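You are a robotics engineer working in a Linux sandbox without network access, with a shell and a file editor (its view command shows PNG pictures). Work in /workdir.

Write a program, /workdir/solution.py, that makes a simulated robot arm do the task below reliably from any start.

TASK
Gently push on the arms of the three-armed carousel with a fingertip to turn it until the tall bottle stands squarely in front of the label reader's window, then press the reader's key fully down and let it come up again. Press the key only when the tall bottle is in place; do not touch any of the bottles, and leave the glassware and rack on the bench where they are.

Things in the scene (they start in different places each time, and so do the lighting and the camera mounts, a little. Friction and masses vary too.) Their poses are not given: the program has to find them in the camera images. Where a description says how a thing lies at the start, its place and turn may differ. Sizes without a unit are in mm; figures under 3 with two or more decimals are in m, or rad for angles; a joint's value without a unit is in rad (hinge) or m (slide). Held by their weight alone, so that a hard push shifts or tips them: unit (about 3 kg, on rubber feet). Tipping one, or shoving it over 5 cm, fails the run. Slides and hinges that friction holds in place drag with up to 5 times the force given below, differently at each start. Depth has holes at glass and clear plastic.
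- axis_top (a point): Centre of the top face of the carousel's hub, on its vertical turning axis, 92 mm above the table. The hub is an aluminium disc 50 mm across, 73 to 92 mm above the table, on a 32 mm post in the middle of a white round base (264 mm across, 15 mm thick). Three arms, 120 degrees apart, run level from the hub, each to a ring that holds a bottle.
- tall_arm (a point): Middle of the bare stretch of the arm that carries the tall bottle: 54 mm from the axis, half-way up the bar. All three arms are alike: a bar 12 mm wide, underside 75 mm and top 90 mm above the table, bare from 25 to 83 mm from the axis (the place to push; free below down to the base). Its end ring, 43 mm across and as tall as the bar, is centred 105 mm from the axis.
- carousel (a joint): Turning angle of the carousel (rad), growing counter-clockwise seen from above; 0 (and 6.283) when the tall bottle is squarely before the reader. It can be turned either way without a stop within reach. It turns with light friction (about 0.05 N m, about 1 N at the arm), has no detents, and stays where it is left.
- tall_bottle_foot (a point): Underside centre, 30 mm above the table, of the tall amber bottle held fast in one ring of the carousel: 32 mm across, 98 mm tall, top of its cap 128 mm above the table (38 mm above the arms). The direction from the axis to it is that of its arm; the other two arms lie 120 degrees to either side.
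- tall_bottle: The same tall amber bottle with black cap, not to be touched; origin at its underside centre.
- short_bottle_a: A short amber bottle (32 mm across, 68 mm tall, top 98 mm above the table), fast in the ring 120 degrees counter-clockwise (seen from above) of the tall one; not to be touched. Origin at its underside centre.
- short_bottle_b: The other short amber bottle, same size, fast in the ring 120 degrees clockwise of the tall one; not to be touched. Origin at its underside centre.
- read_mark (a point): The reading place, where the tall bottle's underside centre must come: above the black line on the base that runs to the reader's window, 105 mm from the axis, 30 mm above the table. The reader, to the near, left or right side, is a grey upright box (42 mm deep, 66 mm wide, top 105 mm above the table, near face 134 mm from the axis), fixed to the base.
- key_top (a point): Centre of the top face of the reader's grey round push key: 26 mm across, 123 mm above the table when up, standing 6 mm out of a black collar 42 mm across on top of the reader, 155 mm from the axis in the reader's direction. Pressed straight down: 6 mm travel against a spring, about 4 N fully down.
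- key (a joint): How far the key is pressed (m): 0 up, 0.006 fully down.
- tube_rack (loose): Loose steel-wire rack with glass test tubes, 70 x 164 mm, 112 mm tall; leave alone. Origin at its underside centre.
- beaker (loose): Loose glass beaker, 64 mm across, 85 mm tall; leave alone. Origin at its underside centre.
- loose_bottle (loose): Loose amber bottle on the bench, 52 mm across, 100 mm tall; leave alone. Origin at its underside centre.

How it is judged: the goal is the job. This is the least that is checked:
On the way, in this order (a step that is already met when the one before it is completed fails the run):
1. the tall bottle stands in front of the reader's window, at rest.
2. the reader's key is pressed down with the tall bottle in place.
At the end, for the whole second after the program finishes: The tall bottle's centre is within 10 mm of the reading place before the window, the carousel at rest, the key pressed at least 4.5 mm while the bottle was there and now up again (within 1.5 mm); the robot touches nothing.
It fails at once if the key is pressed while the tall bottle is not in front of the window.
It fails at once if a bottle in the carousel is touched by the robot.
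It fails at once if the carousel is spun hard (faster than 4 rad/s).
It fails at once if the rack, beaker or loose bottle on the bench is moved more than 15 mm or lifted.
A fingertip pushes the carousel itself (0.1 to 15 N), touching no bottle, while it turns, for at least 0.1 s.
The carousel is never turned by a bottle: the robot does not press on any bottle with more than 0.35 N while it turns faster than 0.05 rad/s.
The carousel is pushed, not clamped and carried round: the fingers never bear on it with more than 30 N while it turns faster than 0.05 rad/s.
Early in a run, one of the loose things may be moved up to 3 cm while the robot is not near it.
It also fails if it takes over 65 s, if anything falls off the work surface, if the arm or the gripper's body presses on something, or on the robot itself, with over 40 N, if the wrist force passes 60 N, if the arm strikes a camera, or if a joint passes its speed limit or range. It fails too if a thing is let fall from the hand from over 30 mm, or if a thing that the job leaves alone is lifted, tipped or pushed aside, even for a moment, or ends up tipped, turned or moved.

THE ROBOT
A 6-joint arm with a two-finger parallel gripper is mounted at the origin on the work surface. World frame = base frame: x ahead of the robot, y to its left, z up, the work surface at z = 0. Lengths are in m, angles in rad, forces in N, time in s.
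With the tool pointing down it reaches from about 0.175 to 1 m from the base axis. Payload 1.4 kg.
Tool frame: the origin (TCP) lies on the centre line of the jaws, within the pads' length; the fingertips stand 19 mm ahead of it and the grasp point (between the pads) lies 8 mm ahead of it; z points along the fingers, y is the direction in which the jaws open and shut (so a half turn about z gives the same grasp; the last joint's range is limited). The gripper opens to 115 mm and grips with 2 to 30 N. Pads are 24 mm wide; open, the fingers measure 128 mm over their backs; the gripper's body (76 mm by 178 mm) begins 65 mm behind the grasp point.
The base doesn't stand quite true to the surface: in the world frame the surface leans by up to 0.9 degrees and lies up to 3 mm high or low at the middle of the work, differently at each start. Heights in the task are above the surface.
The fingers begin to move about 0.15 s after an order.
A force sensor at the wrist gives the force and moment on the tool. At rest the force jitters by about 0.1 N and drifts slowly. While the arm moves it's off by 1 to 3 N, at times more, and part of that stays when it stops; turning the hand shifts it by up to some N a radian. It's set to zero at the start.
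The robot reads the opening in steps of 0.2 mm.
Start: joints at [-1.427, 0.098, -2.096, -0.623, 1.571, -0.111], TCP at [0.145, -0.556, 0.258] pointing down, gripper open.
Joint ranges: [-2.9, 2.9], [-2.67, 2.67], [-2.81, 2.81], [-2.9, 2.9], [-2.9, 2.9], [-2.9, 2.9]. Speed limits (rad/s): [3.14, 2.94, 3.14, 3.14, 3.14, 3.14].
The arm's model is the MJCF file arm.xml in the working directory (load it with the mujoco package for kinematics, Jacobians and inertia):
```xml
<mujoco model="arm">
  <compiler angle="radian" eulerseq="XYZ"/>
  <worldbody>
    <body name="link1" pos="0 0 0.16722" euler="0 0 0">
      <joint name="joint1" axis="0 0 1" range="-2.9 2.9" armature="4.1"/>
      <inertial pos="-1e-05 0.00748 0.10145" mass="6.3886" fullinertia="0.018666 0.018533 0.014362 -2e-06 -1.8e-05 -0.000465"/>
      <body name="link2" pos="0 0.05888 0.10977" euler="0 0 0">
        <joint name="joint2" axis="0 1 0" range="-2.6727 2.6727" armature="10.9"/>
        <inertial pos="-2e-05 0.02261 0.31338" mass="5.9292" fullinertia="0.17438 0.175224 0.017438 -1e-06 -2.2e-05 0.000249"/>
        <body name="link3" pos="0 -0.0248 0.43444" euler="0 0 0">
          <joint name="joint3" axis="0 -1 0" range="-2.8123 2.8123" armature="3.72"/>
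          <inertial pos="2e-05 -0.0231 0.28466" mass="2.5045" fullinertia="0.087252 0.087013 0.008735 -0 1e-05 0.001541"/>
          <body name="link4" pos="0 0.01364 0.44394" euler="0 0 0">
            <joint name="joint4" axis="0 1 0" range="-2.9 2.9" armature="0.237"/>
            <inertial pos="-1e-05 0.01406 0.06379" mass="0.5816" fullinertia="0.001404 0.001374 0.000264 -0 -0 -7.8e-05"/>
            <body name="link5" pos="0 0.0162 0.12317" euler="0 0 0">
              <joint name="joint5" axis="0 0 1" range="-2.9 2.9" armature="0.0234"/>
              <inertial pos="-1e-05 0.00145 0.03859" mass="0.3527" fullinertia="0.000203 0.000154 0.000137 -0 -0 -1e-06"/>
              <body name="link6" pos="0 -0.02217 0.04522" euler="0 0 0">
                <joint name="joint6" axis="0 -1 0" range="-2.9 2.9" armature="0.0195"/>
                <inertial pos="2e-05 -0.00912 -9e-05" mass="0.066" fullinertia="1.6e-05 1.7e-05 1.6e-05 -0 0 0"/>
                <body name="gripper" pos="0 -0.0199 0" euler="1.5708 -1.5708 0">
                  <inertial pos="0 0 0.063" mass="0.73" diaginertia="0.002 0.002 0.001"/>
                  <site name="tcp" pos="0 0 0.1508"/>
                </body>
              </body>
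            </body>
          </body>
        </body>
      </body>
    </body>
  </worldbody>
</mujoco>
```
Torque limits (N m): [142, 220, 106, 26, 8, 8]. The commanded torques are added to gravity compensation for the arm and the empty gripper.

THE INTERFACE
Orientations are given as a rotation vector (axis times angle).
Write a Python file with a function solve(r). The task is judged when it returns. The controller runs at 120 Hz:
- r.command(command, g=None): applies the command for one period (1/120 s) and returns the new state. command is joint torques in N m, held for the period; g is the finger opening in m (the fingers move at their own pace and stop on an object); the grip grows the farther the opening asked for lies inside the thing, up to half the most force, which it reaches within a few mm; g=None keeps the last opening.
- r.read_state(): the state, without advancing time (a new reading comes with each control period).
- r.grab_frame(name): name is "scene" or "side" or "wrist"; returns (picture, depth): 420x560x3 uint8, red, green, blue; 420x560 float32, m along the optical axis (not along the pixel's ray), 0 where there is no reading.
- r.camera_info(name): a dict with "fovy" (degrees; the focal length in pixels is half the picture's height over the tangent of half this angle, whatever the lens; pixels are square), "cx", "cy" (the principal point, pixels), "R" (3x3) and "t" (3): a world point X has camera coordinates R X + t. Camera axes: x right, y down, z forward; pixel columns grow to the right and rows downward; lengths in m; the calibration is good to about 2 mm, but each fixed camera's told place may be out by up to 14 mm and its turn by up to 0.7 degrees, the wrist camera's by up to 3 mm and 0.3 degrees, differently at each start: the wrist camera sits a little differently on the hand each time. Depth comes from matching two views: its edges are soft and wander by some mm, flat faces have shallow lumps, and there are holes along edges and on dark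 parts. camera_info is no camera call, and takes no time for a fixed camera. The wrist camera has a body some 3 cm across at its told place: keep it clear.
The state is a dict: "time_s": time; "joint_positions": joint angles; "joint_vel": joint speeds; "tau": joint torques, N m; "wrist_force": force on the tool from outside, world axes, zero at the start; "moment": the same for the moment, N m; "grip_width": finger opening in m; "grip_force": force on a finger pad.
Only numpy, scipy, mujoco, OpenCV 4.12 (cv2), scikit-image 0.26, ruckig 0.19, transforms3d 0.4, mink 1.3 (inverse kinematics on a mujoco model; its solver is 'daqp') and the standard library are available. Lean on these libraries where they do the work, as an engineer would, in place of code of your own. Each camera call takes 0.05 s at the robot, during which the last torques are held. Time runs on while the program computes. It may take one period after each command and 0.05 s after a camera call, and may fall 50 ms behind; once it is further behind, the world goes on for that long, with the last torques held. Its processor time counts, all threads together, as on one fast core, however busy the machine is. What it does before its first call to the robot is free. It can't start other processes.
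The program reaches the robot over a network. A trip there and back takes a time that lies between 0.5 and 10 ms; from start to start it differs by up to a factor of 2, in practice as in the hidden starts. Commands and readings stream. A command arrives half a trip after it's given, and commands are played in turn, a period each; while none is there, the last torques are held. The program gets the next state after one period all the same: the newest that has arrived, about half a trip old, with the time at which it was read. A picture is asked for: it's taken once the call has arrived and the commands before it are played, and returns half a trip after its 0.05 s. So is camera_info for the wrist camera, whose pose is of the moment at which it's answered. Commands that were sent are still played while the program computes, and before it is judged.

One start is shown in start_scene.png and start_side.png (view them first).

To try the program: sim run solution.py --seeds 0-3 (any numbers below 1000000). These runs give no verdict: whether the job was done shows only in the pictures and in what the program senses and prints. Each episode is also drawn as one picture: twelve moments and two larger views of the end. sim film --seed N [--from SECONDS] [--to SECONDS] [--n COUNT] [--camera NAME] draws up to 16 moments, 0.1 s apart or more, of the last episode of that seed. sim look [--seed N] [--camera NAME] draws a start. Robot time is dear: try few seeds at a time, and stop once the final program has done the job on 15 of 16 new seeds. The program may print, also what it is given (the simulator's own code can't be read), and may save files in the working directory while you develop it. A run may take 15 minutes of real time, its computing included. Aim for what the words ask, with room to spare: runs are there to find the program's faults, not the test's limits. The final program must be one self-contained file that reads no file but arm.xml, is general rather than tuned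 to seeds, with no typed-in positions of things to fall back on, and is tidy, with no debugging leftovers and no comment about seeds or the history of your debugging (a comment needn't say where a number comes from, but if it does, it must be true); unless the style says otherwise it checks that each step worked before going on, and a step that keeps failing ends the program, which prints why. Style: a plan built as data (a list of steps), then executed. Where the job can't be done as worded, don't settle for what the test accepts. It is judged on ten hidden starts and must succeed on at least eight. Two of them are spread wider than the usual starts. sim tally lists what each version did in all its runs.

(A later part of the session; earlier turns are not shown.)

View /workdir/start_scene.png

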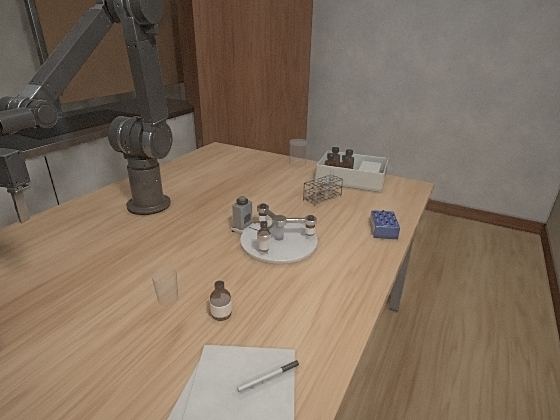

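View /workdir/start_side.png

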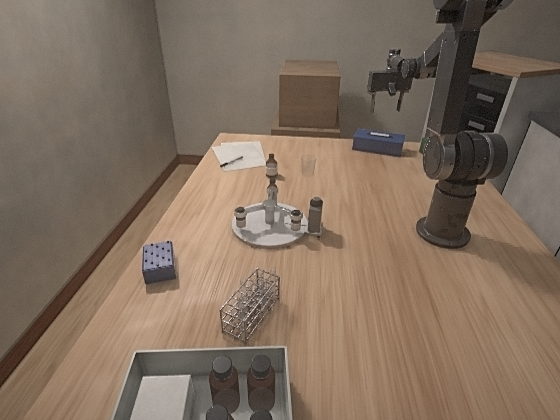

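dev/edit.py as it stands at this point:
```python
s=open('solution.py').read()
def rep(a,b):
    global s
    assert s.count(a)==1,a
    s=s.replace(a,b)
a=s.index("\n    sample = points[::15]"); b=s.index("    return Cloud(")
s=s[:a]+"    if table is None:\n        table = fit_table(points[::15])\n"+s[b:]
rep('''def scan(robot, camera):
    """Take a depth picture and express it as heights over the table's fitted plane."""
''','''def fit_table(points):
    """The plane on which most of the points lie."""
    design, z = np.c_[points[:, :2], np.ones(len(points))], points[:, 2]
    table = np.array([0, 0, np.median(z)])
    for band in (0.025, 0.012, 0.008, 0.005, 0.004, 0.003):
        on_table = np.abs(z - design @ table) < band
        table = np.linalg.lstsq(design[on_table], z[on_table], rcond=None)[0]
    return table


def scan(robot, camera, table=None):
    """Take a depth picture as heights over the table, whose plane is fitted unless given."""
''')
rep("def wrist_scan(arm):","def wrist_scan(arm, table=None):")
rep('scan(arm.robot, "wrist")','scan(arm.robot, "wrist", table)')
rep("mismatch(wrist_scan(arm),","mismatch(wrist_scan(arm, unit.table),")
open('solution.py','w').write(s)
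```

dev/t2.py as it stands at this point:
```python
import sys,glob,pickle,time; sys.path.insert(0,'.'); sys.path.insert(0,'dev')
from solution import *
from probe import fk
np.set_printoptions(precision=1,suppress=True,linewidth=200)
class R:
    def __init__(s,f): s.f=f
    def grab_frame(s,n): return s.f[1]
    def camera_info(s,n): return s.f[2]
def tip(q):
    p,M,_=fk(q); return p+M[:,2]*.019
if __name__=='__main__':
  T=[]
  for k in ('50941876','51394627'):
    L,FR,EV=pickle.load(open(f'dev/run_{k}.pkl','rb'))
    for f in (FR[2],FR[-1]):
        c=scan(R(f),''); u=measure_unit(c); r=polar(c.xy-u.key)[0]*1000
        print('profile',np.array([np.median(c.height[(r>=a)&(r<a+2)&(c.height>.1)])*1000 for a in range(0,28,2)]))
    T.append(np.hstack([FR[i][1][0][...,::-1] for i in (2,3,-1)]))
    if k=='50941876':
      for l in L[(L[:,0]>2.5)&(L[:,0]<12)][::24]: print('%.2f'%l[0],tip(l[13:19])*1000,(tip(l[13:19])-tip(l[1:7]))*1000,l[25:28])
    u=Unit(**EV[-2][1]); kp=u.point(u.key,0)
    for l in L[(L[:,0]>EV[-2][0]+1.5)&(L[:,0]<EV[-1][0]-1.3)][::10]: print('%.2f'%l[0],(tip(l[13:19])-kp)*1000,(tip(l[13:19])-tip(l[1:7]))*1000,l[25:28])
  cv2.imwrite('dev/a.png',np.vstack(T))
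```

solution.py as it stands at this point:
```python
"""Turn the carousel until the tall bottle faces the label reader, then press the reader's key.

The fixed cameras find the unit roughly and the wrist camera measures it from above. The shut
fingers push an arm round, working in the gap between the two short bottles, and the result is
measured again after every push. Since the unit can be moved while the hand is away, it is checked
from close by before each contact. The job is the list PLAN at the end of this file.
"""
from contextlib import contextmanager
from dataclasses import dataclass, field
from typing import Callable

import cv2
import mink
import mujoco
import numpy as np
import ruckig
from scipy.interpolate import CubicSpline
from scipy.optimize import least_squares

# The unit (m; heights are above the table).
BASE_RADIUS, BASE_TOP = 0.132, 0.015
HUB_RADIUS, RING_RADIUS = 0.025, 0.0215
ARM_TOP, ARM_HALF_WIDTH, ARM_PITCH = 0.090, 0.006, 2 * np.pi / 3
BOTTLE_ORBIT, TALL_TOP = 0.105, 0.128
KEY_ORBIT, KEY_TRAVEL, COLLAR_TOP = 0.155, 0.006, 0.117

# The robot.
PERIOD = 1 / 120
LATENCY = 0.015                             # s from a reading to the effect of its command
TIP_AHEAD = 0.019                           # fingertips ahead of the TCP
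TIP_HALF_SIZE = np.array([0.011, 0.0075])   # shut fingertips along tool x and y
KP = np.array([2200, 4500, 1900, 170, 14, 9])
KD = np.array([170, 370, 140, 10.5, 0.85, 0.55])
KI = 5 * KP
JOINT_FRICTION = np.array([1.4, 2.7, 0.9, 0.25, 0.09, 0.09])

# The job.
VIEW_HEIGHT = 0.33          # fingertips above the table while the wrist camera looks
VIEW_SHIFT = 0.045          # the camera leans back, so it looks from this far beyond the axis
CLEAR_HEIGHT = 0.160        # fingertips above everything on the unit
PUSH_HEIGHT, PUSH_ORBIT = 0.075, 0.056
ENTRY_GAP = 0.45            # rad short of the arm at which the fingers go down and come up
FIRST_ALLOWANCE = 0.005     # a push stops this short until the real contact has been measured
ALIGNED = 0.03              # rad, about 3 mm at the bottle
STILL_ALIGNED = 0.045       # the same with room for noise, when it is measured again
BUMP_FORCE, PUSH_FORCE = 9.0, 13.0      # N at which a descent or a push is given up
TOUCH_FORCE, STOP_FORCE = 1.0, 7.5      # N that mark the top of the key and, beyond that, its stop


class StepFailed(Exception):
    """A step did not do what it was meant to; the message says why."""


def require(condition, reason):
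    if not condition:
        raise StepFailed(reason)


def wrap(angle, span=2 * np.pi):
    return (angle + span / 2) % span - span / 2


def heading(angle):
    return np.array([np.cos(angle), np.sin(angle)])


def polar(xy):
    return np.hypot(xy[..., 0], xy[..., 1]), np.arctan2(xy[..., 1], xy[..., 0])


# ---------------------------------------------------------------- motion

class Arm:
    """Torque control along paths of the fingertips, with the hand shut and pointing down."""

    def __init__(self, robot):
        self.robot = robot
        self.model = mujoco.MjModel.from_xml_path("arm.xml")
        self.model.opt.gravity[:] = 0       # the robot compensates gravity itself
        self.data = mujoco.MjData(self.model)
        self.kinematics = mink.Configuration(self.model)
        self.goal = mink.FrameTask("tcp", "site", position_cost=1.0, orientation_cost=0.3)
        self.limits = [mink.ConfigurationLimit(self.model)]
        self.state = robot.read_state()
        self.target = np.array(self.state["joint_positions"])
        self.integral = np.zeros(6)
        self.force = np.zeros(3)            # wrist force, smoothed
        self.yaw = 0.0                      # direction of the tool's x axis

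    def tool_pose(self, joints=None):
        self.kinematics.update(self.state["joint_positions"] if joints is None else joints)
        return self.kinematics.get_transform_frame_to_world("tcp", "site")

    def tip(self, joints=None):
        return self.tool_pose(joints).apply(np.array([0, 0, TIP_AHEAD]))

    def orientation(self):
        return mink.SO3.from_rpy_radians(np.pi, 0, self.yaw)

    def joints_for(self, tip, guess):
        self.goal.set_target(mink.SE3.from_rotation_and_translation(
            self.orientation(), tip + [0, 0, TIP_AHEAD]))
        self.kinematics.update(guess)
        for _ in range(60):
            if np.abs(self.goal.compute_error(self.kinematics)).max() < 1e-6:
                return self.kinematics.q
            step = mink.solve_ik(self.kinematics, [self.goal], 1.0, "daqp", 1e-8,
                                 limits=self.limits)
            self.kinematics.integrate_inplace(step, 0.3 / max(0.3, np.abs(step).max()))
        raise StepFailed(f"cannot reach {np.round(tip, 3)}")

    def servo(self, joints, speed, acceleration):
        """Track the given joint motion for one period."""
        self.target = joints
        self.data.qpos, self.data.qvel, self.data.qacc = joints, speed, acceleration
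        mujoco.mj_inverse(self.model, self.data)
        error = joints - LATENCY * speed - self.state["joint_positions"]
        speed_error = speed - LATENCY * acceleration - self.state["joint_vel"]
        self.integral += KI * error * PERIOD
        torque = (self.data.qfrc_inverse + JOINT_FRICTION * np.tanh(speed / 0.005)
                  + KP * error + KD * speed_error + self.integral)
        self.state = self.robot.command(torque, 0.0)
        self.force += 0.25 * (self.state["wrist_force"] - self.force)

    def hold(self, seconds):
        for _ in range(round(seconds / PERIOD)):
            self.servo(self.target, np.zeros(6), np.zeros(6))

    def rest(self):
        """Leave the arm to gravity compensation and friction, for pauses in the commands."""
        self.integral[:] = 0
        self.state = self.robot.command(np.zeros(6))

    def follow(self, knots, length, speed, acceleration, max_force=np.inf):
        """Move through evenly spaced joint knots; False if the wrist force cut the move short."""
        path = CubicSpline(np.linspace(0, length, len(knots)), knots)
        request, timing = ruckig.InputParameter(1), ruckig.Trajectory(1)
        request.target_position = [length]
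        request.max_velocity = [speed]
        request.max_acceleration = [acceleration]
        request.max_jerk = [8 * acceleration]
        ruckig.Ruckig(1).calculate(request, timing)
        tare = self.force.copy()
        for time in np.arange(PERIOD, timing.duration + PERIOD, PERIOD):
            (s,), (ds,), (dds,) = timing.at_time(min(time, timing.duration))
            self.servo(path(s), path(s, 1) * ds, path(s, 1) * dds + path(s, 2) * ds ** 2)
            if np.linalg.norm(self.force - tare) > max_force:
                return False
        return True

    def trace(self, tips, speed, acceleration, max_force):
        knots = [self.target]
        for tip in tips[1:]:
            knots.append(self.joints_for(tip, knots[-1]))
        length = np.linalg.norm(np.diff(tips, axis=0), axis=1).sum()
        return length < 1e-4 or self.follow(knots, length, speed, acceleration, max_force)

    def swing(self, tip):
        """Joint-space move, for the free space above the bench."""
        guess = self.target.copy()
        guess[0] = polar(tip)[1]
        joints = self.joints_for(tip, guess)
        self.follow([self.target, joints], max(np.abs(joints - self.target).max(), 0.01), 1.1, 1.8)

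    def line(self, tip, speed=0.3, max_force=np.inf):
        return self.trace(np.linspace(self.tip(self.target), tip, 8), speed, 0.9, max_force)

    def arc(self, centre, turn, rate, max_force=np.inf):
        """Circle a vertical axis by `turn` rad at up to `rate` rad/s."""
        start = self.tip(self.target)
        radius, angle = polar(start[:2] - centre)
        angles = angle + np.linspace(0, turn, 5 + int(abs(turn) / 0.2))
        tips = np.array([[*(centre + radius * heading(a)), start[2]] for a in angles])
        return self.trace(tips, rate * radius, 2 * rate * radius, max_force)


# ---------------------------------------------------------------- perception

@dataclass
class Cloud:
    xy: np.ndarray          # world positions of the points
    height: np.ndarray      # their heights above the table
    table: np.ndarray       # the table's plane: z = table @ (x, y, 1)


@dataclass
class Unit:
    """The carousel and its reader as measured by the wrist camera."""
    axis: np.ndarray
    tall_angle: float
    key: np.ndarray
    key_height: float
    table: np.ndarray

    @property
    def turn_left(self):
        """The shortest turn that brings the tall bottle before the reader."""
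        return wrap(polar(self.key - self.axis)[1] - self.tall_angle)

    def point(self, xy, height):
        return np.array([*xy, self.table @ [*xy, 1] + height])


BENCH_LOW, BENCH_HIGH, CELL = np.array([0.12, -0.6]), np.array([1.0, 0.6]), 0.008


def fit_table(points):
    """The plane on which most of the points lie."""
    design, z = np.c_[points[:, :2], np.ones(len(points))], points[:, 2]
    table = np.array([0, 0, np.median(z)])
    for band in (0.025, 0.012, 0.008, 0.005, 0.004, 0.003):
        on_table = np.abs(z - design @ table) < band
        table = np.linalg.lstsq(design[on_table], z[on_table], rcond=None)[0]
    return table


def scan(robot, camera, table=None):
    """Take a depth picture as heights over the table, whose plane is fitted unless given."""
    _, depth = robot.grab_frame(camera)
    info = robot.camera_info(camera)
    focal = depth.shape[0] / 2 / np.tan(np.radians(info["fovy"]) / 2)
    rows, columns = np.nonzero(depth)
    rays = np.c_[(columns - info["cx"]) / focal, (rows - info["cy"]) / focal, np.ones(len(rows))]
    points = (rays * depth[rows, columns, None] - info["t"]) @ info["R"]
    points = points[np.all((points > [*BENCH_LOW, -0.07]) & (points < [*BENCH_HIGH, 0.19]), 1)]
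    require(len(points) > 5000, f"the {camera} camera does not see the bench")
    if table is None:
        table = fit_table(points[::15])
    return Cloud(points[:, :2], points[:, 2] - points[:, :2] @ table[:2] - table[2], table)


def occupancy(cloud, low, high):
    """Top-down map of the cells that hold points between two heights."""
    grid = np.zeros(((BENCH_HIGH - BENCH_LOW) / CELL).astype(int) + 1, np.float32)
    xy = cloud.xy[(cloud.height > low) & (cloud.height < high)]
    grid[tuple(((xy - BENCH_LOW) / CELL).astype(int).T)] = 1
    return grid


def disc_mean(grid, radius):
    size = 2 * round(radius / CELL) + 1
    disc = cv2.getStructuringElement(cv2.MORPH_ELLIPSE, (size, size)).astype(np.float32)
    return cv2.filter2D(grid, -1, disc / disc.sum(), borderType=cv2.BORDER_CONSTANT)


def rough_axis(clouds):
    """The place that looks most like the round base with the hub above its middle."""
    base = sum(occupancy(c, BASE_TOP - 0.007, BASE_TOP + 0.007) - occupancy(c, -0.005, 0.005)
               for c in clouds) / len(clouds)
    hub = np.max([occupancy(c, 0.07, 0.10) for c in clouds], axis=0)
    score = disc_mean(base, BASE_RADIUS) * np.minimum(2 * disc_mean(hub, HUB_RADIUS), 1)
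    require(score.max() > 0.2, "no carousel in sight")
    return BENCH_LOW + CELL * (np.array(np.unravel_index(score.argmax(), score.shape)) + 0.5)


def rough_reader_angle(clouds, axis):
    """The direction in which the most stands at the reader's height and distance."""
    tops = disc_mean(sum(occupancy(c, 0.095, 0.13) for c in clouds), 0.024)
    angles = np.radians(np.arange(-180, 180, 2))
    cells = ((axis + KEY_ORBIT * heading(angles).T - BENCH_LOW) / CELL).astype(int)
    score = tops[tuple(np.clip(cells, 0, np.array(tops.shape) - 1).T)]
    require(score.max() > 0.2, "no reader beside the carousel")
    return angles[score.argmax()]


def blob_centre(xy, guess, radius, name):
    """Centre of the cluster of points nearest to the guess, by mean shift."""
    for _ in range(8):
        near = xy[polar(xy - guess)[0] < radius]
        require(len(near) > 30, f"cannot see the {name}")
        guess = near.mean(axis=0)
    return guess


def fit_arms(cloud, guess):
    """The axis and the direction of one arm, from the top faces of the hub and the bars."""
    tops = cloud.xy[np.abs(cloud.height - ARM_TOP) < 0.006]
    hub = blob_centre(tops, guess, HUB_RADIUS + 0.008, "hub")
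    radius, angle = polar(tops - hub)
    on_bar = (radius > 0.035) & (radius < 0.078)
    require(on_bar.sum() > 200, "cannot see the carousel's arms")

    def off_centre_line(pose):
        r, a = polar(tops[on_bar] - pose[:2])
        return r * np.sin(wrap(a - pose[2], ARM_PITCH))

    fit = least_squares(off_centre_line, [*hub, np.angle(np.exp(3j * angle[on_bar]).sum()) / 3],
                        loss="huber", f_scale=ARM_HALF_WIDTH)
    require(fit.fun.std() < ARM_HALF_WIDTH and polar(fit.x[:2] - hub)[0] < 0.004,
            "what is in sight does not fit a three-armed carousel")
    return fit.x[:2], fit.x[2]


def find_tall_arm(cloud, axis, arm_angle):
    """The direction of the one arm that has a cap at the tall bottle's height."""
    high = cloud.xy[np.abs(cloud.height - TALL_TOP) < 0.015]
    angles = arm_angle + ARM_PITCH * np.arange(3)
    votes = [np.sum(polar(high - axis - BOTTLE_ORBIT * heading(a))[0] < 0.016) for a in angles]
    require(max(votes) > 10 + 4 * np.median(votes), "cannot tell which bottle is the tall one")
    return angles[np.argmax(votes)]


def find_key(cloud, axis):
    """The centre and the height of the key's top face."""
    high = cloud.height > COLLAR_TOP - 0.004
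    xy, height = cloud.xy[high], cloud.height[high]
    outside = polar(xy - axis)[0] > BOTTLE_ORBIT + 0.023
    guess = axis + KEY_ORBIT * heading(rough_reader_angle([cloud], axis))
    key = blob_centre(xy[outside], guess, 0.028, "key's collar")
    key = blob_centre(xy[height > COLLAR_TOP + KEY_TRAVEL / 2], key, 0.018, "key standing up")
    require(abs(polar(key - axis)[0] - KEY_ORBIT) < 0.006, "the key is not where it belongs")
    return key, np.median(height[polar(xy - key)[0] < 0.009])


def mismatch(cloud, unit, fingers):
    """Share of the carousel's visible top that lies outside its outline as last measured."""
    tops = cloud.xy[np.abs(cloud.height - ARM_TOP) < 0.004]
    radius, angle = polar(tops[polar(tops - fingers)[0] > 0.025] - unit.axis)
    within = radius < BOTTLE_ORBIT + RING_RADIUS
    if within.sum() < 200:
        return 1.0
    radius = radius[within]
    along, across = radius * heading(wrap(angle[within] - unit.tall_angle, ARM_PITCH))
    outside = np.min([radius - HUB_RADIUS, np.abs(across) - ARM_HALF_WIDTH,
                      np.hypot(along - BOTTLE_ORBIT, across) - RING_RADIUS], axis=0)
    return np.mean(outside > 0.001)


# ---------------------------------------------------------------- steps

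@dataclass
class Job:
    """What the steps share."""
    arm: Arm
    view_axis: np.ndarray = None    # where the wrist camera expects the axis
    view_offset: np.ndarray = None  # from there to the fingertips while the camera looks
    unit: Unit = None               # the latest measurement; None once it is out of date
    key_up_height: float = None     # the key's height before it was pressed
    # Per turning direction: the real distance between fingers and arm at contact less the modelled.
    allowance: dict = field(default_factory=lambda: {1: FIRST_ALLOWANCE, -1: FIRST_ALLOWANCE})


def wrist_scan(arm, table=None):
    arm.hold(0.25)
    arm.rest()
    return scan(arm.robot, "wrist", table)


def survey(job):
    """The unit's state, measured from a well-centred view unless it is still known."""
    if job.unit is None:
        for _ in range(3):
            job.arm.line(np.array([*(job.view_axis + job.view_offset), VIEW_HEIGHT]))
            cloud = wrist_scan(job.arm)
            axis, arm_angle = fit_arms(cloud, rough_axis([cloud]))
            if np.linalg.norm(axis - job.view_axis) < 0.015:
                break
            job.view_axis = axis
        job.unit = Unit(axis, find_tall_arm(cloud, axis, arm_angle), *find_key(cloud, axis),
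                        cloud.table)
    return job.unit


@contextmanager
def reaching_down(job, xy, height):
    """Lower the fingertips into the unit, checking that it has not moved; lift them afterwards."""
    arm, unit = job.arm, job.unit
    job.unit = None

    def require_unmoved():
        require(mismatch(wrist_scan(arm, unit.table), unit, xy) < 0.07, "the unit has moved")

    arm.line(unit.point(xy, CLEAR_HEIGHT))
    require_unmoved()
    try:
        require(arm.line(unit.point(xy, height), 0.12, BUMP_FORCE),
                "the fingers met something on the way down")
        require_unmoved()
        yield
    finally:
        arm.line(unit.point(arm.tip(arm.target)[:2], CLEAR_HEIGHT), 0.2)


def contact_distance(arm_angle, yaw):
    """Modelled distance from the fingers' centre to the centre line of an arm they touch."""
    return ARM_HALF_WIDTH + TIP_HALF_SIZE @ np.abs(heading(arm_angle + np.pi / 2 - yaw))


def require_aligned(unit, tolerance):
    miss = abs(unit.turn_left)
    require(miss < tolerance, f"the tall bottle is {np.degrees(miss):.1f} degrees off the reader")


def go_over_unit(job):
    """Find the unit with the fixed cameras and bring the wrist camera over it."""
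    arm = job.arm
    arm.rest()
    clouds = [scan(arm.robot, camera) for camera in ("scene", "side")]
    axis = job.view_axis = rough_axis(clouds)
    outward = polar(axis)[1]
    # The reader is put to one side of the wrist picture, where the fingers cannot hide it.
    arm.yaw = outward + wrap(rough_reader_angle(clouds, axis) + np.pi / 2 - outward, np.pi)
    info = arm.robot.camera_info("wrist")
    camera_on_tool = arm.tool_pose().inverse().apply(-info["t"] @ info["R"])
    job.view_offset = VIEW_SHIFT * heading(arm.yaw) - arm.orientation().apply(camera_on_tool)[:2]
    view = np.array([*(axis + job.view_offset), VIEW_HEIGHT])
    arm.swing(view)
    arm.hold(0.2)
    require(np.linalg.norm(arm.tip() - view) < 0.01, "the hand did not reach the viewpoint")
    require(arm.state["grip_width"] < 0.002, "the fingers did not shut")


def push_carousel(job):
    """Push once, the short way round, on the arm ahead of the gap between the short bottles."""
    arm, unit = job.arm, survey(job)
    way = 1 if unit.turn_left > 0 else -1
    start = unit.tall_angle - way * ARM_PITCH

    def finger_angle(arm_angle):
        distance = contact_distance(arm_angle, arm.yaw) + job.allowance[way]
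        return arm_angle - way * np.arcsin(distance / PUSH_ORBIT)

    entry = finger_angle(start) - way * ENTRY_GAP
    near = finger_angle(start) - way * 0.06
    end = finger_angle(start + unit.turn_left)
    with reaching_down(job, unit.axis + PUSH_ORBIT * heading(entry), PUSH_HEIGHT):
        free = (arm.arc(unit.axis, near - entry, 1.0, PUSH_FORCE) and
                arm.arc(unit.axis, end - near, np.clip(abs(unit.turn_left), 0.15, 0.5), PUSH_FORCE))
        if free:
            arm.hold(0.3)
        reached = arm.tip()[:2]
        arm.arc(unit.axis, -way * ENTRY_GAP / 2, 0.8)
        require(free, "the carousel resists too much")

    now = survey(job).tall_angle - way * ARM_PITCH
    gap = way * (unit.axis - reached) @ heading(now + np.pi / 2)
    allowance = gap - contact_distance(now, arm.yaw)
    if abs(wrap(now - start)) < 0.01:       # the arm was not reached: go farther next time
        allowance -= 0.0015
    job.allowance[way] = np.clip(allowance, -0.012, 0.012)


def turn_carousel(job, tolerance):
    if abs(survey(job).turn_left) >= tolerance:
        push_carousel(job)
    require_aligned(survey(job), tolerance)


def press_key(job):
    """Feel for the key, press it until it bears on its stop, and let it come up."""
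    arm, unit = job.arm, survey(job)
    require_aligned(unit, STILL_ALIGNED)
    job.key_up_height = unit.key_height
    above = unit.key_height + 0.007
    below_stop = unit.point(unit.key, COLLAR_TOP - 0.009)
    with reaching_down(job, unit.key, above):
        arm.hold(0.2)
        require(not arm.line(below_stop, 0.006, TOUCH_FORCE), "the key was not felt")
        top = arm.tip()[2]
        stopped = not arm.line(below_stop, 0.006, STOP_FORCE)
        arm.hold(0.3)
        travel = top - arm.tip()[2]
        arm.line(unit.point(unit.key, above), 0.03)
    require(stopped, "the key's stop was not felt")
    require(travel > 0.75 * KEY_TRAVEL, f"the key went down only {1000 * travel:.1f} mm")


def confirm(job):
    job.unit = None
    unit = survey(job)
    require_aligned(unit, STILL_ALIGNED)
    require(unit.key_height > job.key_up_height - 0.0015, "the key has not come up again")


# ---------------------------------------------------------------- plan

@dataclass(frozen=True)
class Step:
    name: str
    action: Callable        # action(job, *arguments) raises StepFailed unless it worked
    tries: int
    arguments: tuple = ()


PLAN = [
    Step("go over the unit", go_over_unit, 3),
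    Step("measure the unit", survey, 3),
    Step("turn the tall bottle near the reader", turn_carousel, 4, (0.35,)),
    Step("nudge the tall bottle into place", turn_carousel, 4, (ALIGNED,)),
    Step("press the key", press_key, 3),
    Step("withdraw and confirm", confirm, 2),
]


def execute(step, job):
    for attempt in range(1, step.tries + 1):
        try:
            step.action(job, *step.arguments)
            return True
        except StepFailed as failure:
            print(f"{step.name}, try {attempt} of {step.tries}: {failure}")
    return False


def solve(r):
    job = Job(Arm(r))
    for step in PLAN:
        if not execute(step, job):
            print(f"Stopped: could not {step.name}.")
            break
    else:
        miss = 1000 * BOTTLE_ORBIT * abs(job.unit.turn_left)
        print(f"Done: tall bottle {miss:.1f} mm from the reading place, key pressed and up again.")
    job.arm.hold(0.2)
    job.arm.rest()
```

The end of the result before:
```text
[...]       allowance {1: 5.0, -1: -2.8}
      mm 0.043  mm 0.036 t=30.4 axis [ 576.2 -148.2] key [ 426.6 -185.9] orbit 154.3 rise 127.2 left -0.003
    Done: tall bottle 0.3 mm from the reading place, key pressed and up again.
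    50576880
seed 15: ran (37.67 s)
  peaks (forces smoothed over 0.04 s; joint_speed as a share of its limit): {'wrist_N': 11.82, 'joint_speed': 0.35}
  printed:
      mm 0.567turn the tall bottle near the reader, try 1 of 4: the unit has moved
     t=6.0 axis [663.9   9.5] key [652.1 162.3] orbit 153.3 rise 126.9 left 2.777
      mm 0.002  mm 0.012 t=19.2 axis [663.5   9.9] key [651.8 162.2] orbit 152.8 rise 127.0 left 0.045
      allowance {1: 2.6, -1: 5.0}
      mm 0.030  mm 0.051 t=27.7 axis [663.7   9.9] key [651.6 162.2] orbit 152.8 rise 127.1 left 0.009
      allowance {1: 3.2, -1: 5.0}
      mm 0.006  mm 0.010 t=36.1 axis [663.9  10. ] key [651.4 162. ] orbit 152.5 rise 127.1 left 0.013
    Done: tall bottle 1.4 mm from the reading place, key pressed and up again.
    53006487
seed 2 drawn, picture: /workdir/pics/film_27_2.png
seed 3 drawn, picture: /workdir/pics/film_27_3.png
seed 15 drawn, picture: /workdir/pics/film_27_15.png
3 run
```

```bash
cd /workdir; cat > dev/edit.py <<'E'
s=open('solution.py').read()
a=s.index("def mismatch("); b=s.index("# ---------------------------------------------------------------- steps")
s=s[:a]+'''def displacement(cloud, unit, fingers):
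    """How far the carousel's outline, as last measured, must shift to cover its visible top."""
    tops = cloud.xy[np.abs(cloud.height - ARM_TOP) < 0.004][::8]
    tops = tops[polar(tops - fingers)[0] > 0.025] - unit.axis
    tops = tops[polar(tops)[0] < BOTTLE_ORBIT + RING_RADIUS]
    require(len(tops) > 50, "cannot see the carousel from close by")

    def outside_outline(shift):
        radius, angle = polar(tops - shift)
        along, across = radius * heading(wrap(angle - unit.tall_angle, ARM_PITCH))
        return np.min([radius - HUB_RADIUS, np.abs(across) - ARM_HALF_WIDTH,
                       np.hypot(along - BOTTLE_ORBIT, across) - RING_RADIUS], axis=0).clip(0)

    fit = least_squares(outside_outline, np.zeros(2), x_scale=0.01, loss="soft_l1", f_scale=0.003,
                        max_nfev=15)
    return np.linalg.norm(fit.x)


'''+s[b:]
old='''        require(mismatch(wrist_scan(arm, unit.table), unit, xy) < 0.07, "the unit has moved")
'''
assert old in s
s=s.replace(old,'''        shift = displacement(wrist_scan(arm, unit.table), unit, xy)
        require(shift < 0.005, f"the unit has moved by {1000 * shift:.0f} mm")
''')
open('solution.py','w').write(s)
E
python dev/edit.py; sed -i 's/mismatch/displacement/g; s/mm %.3f.%m/d %.1f'"'"'%(m*1000)/' dev/tail.py; cat > dev/t5.py <<'E'
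from t2 import *
for k in sorted(glob.glob('dev/run_*.pkl')):
    L,FR,EV=pickle.load(open(k,'rb')); N=[]
    for f in FR:
        if len(f)==4 and isinstance(f[3],tuple):
            u=Unit(**f[3][0]); c=scan(R(f),'',u.table); m=displacement(c,u,f[3][1]); a=u.axis.copy(); S=[];B=[]
            for t in range(6):
                u.axis=a+.008*heading(t); S.append(displacement(c,u,f[3][1])); u.axis=a+.03*heading(t); B.append(displacement(c,u,f[3][1]))
            N.append('%.1f/%.1f/%.0f'%(m*1e3,min(S)*1e3,min(B)*1e3))
    print(k,*N)
E
python dev/t5.py
```

```text
dev/run_50576880.pkl 0.4/7.5/26 1.0/7.1/29 0.6/7.3/27 1.4/6.6/29 1.8/6.4/27 2.6/5.8/24
dev/run_50908188.pkl 20.8/13.2/6 0.7/7.3/27 0.7/7.4/29 0.5/7.6/28 0.5/7.5/30 0.8/7.2/29 1.2/6.7/27
dev/run_50941876.pkl 16.2/8.6/12 0.7/6.7/25 0.8/7.1/29 1.1/7.0/29 1.8/6.2/28 0.9/6.9/29 1.4/6.9/28
dev/run_50991146.pkl 0.5/6.2/26 0.9/6.5/26 0.4/7.1/28 0.2/7.8/30 0.7/7.3/28 0.5/7.5/28
dev/run_51394627.pkl
dev/run_51427864.pkl 0.6/6.5/26 3.3/5.2/25 0.7/7.3/28 1.1/7.0/29 0.2/7.8/29 0.2/7.8/28
dev/run_53006487.pkl 25.5/18.1/7 0.7/6.5/27 1.7/6.3/27 1.7/6.5/28 2.0/6.3/28 0.6/7.5/27 1.0/7.0/27
```

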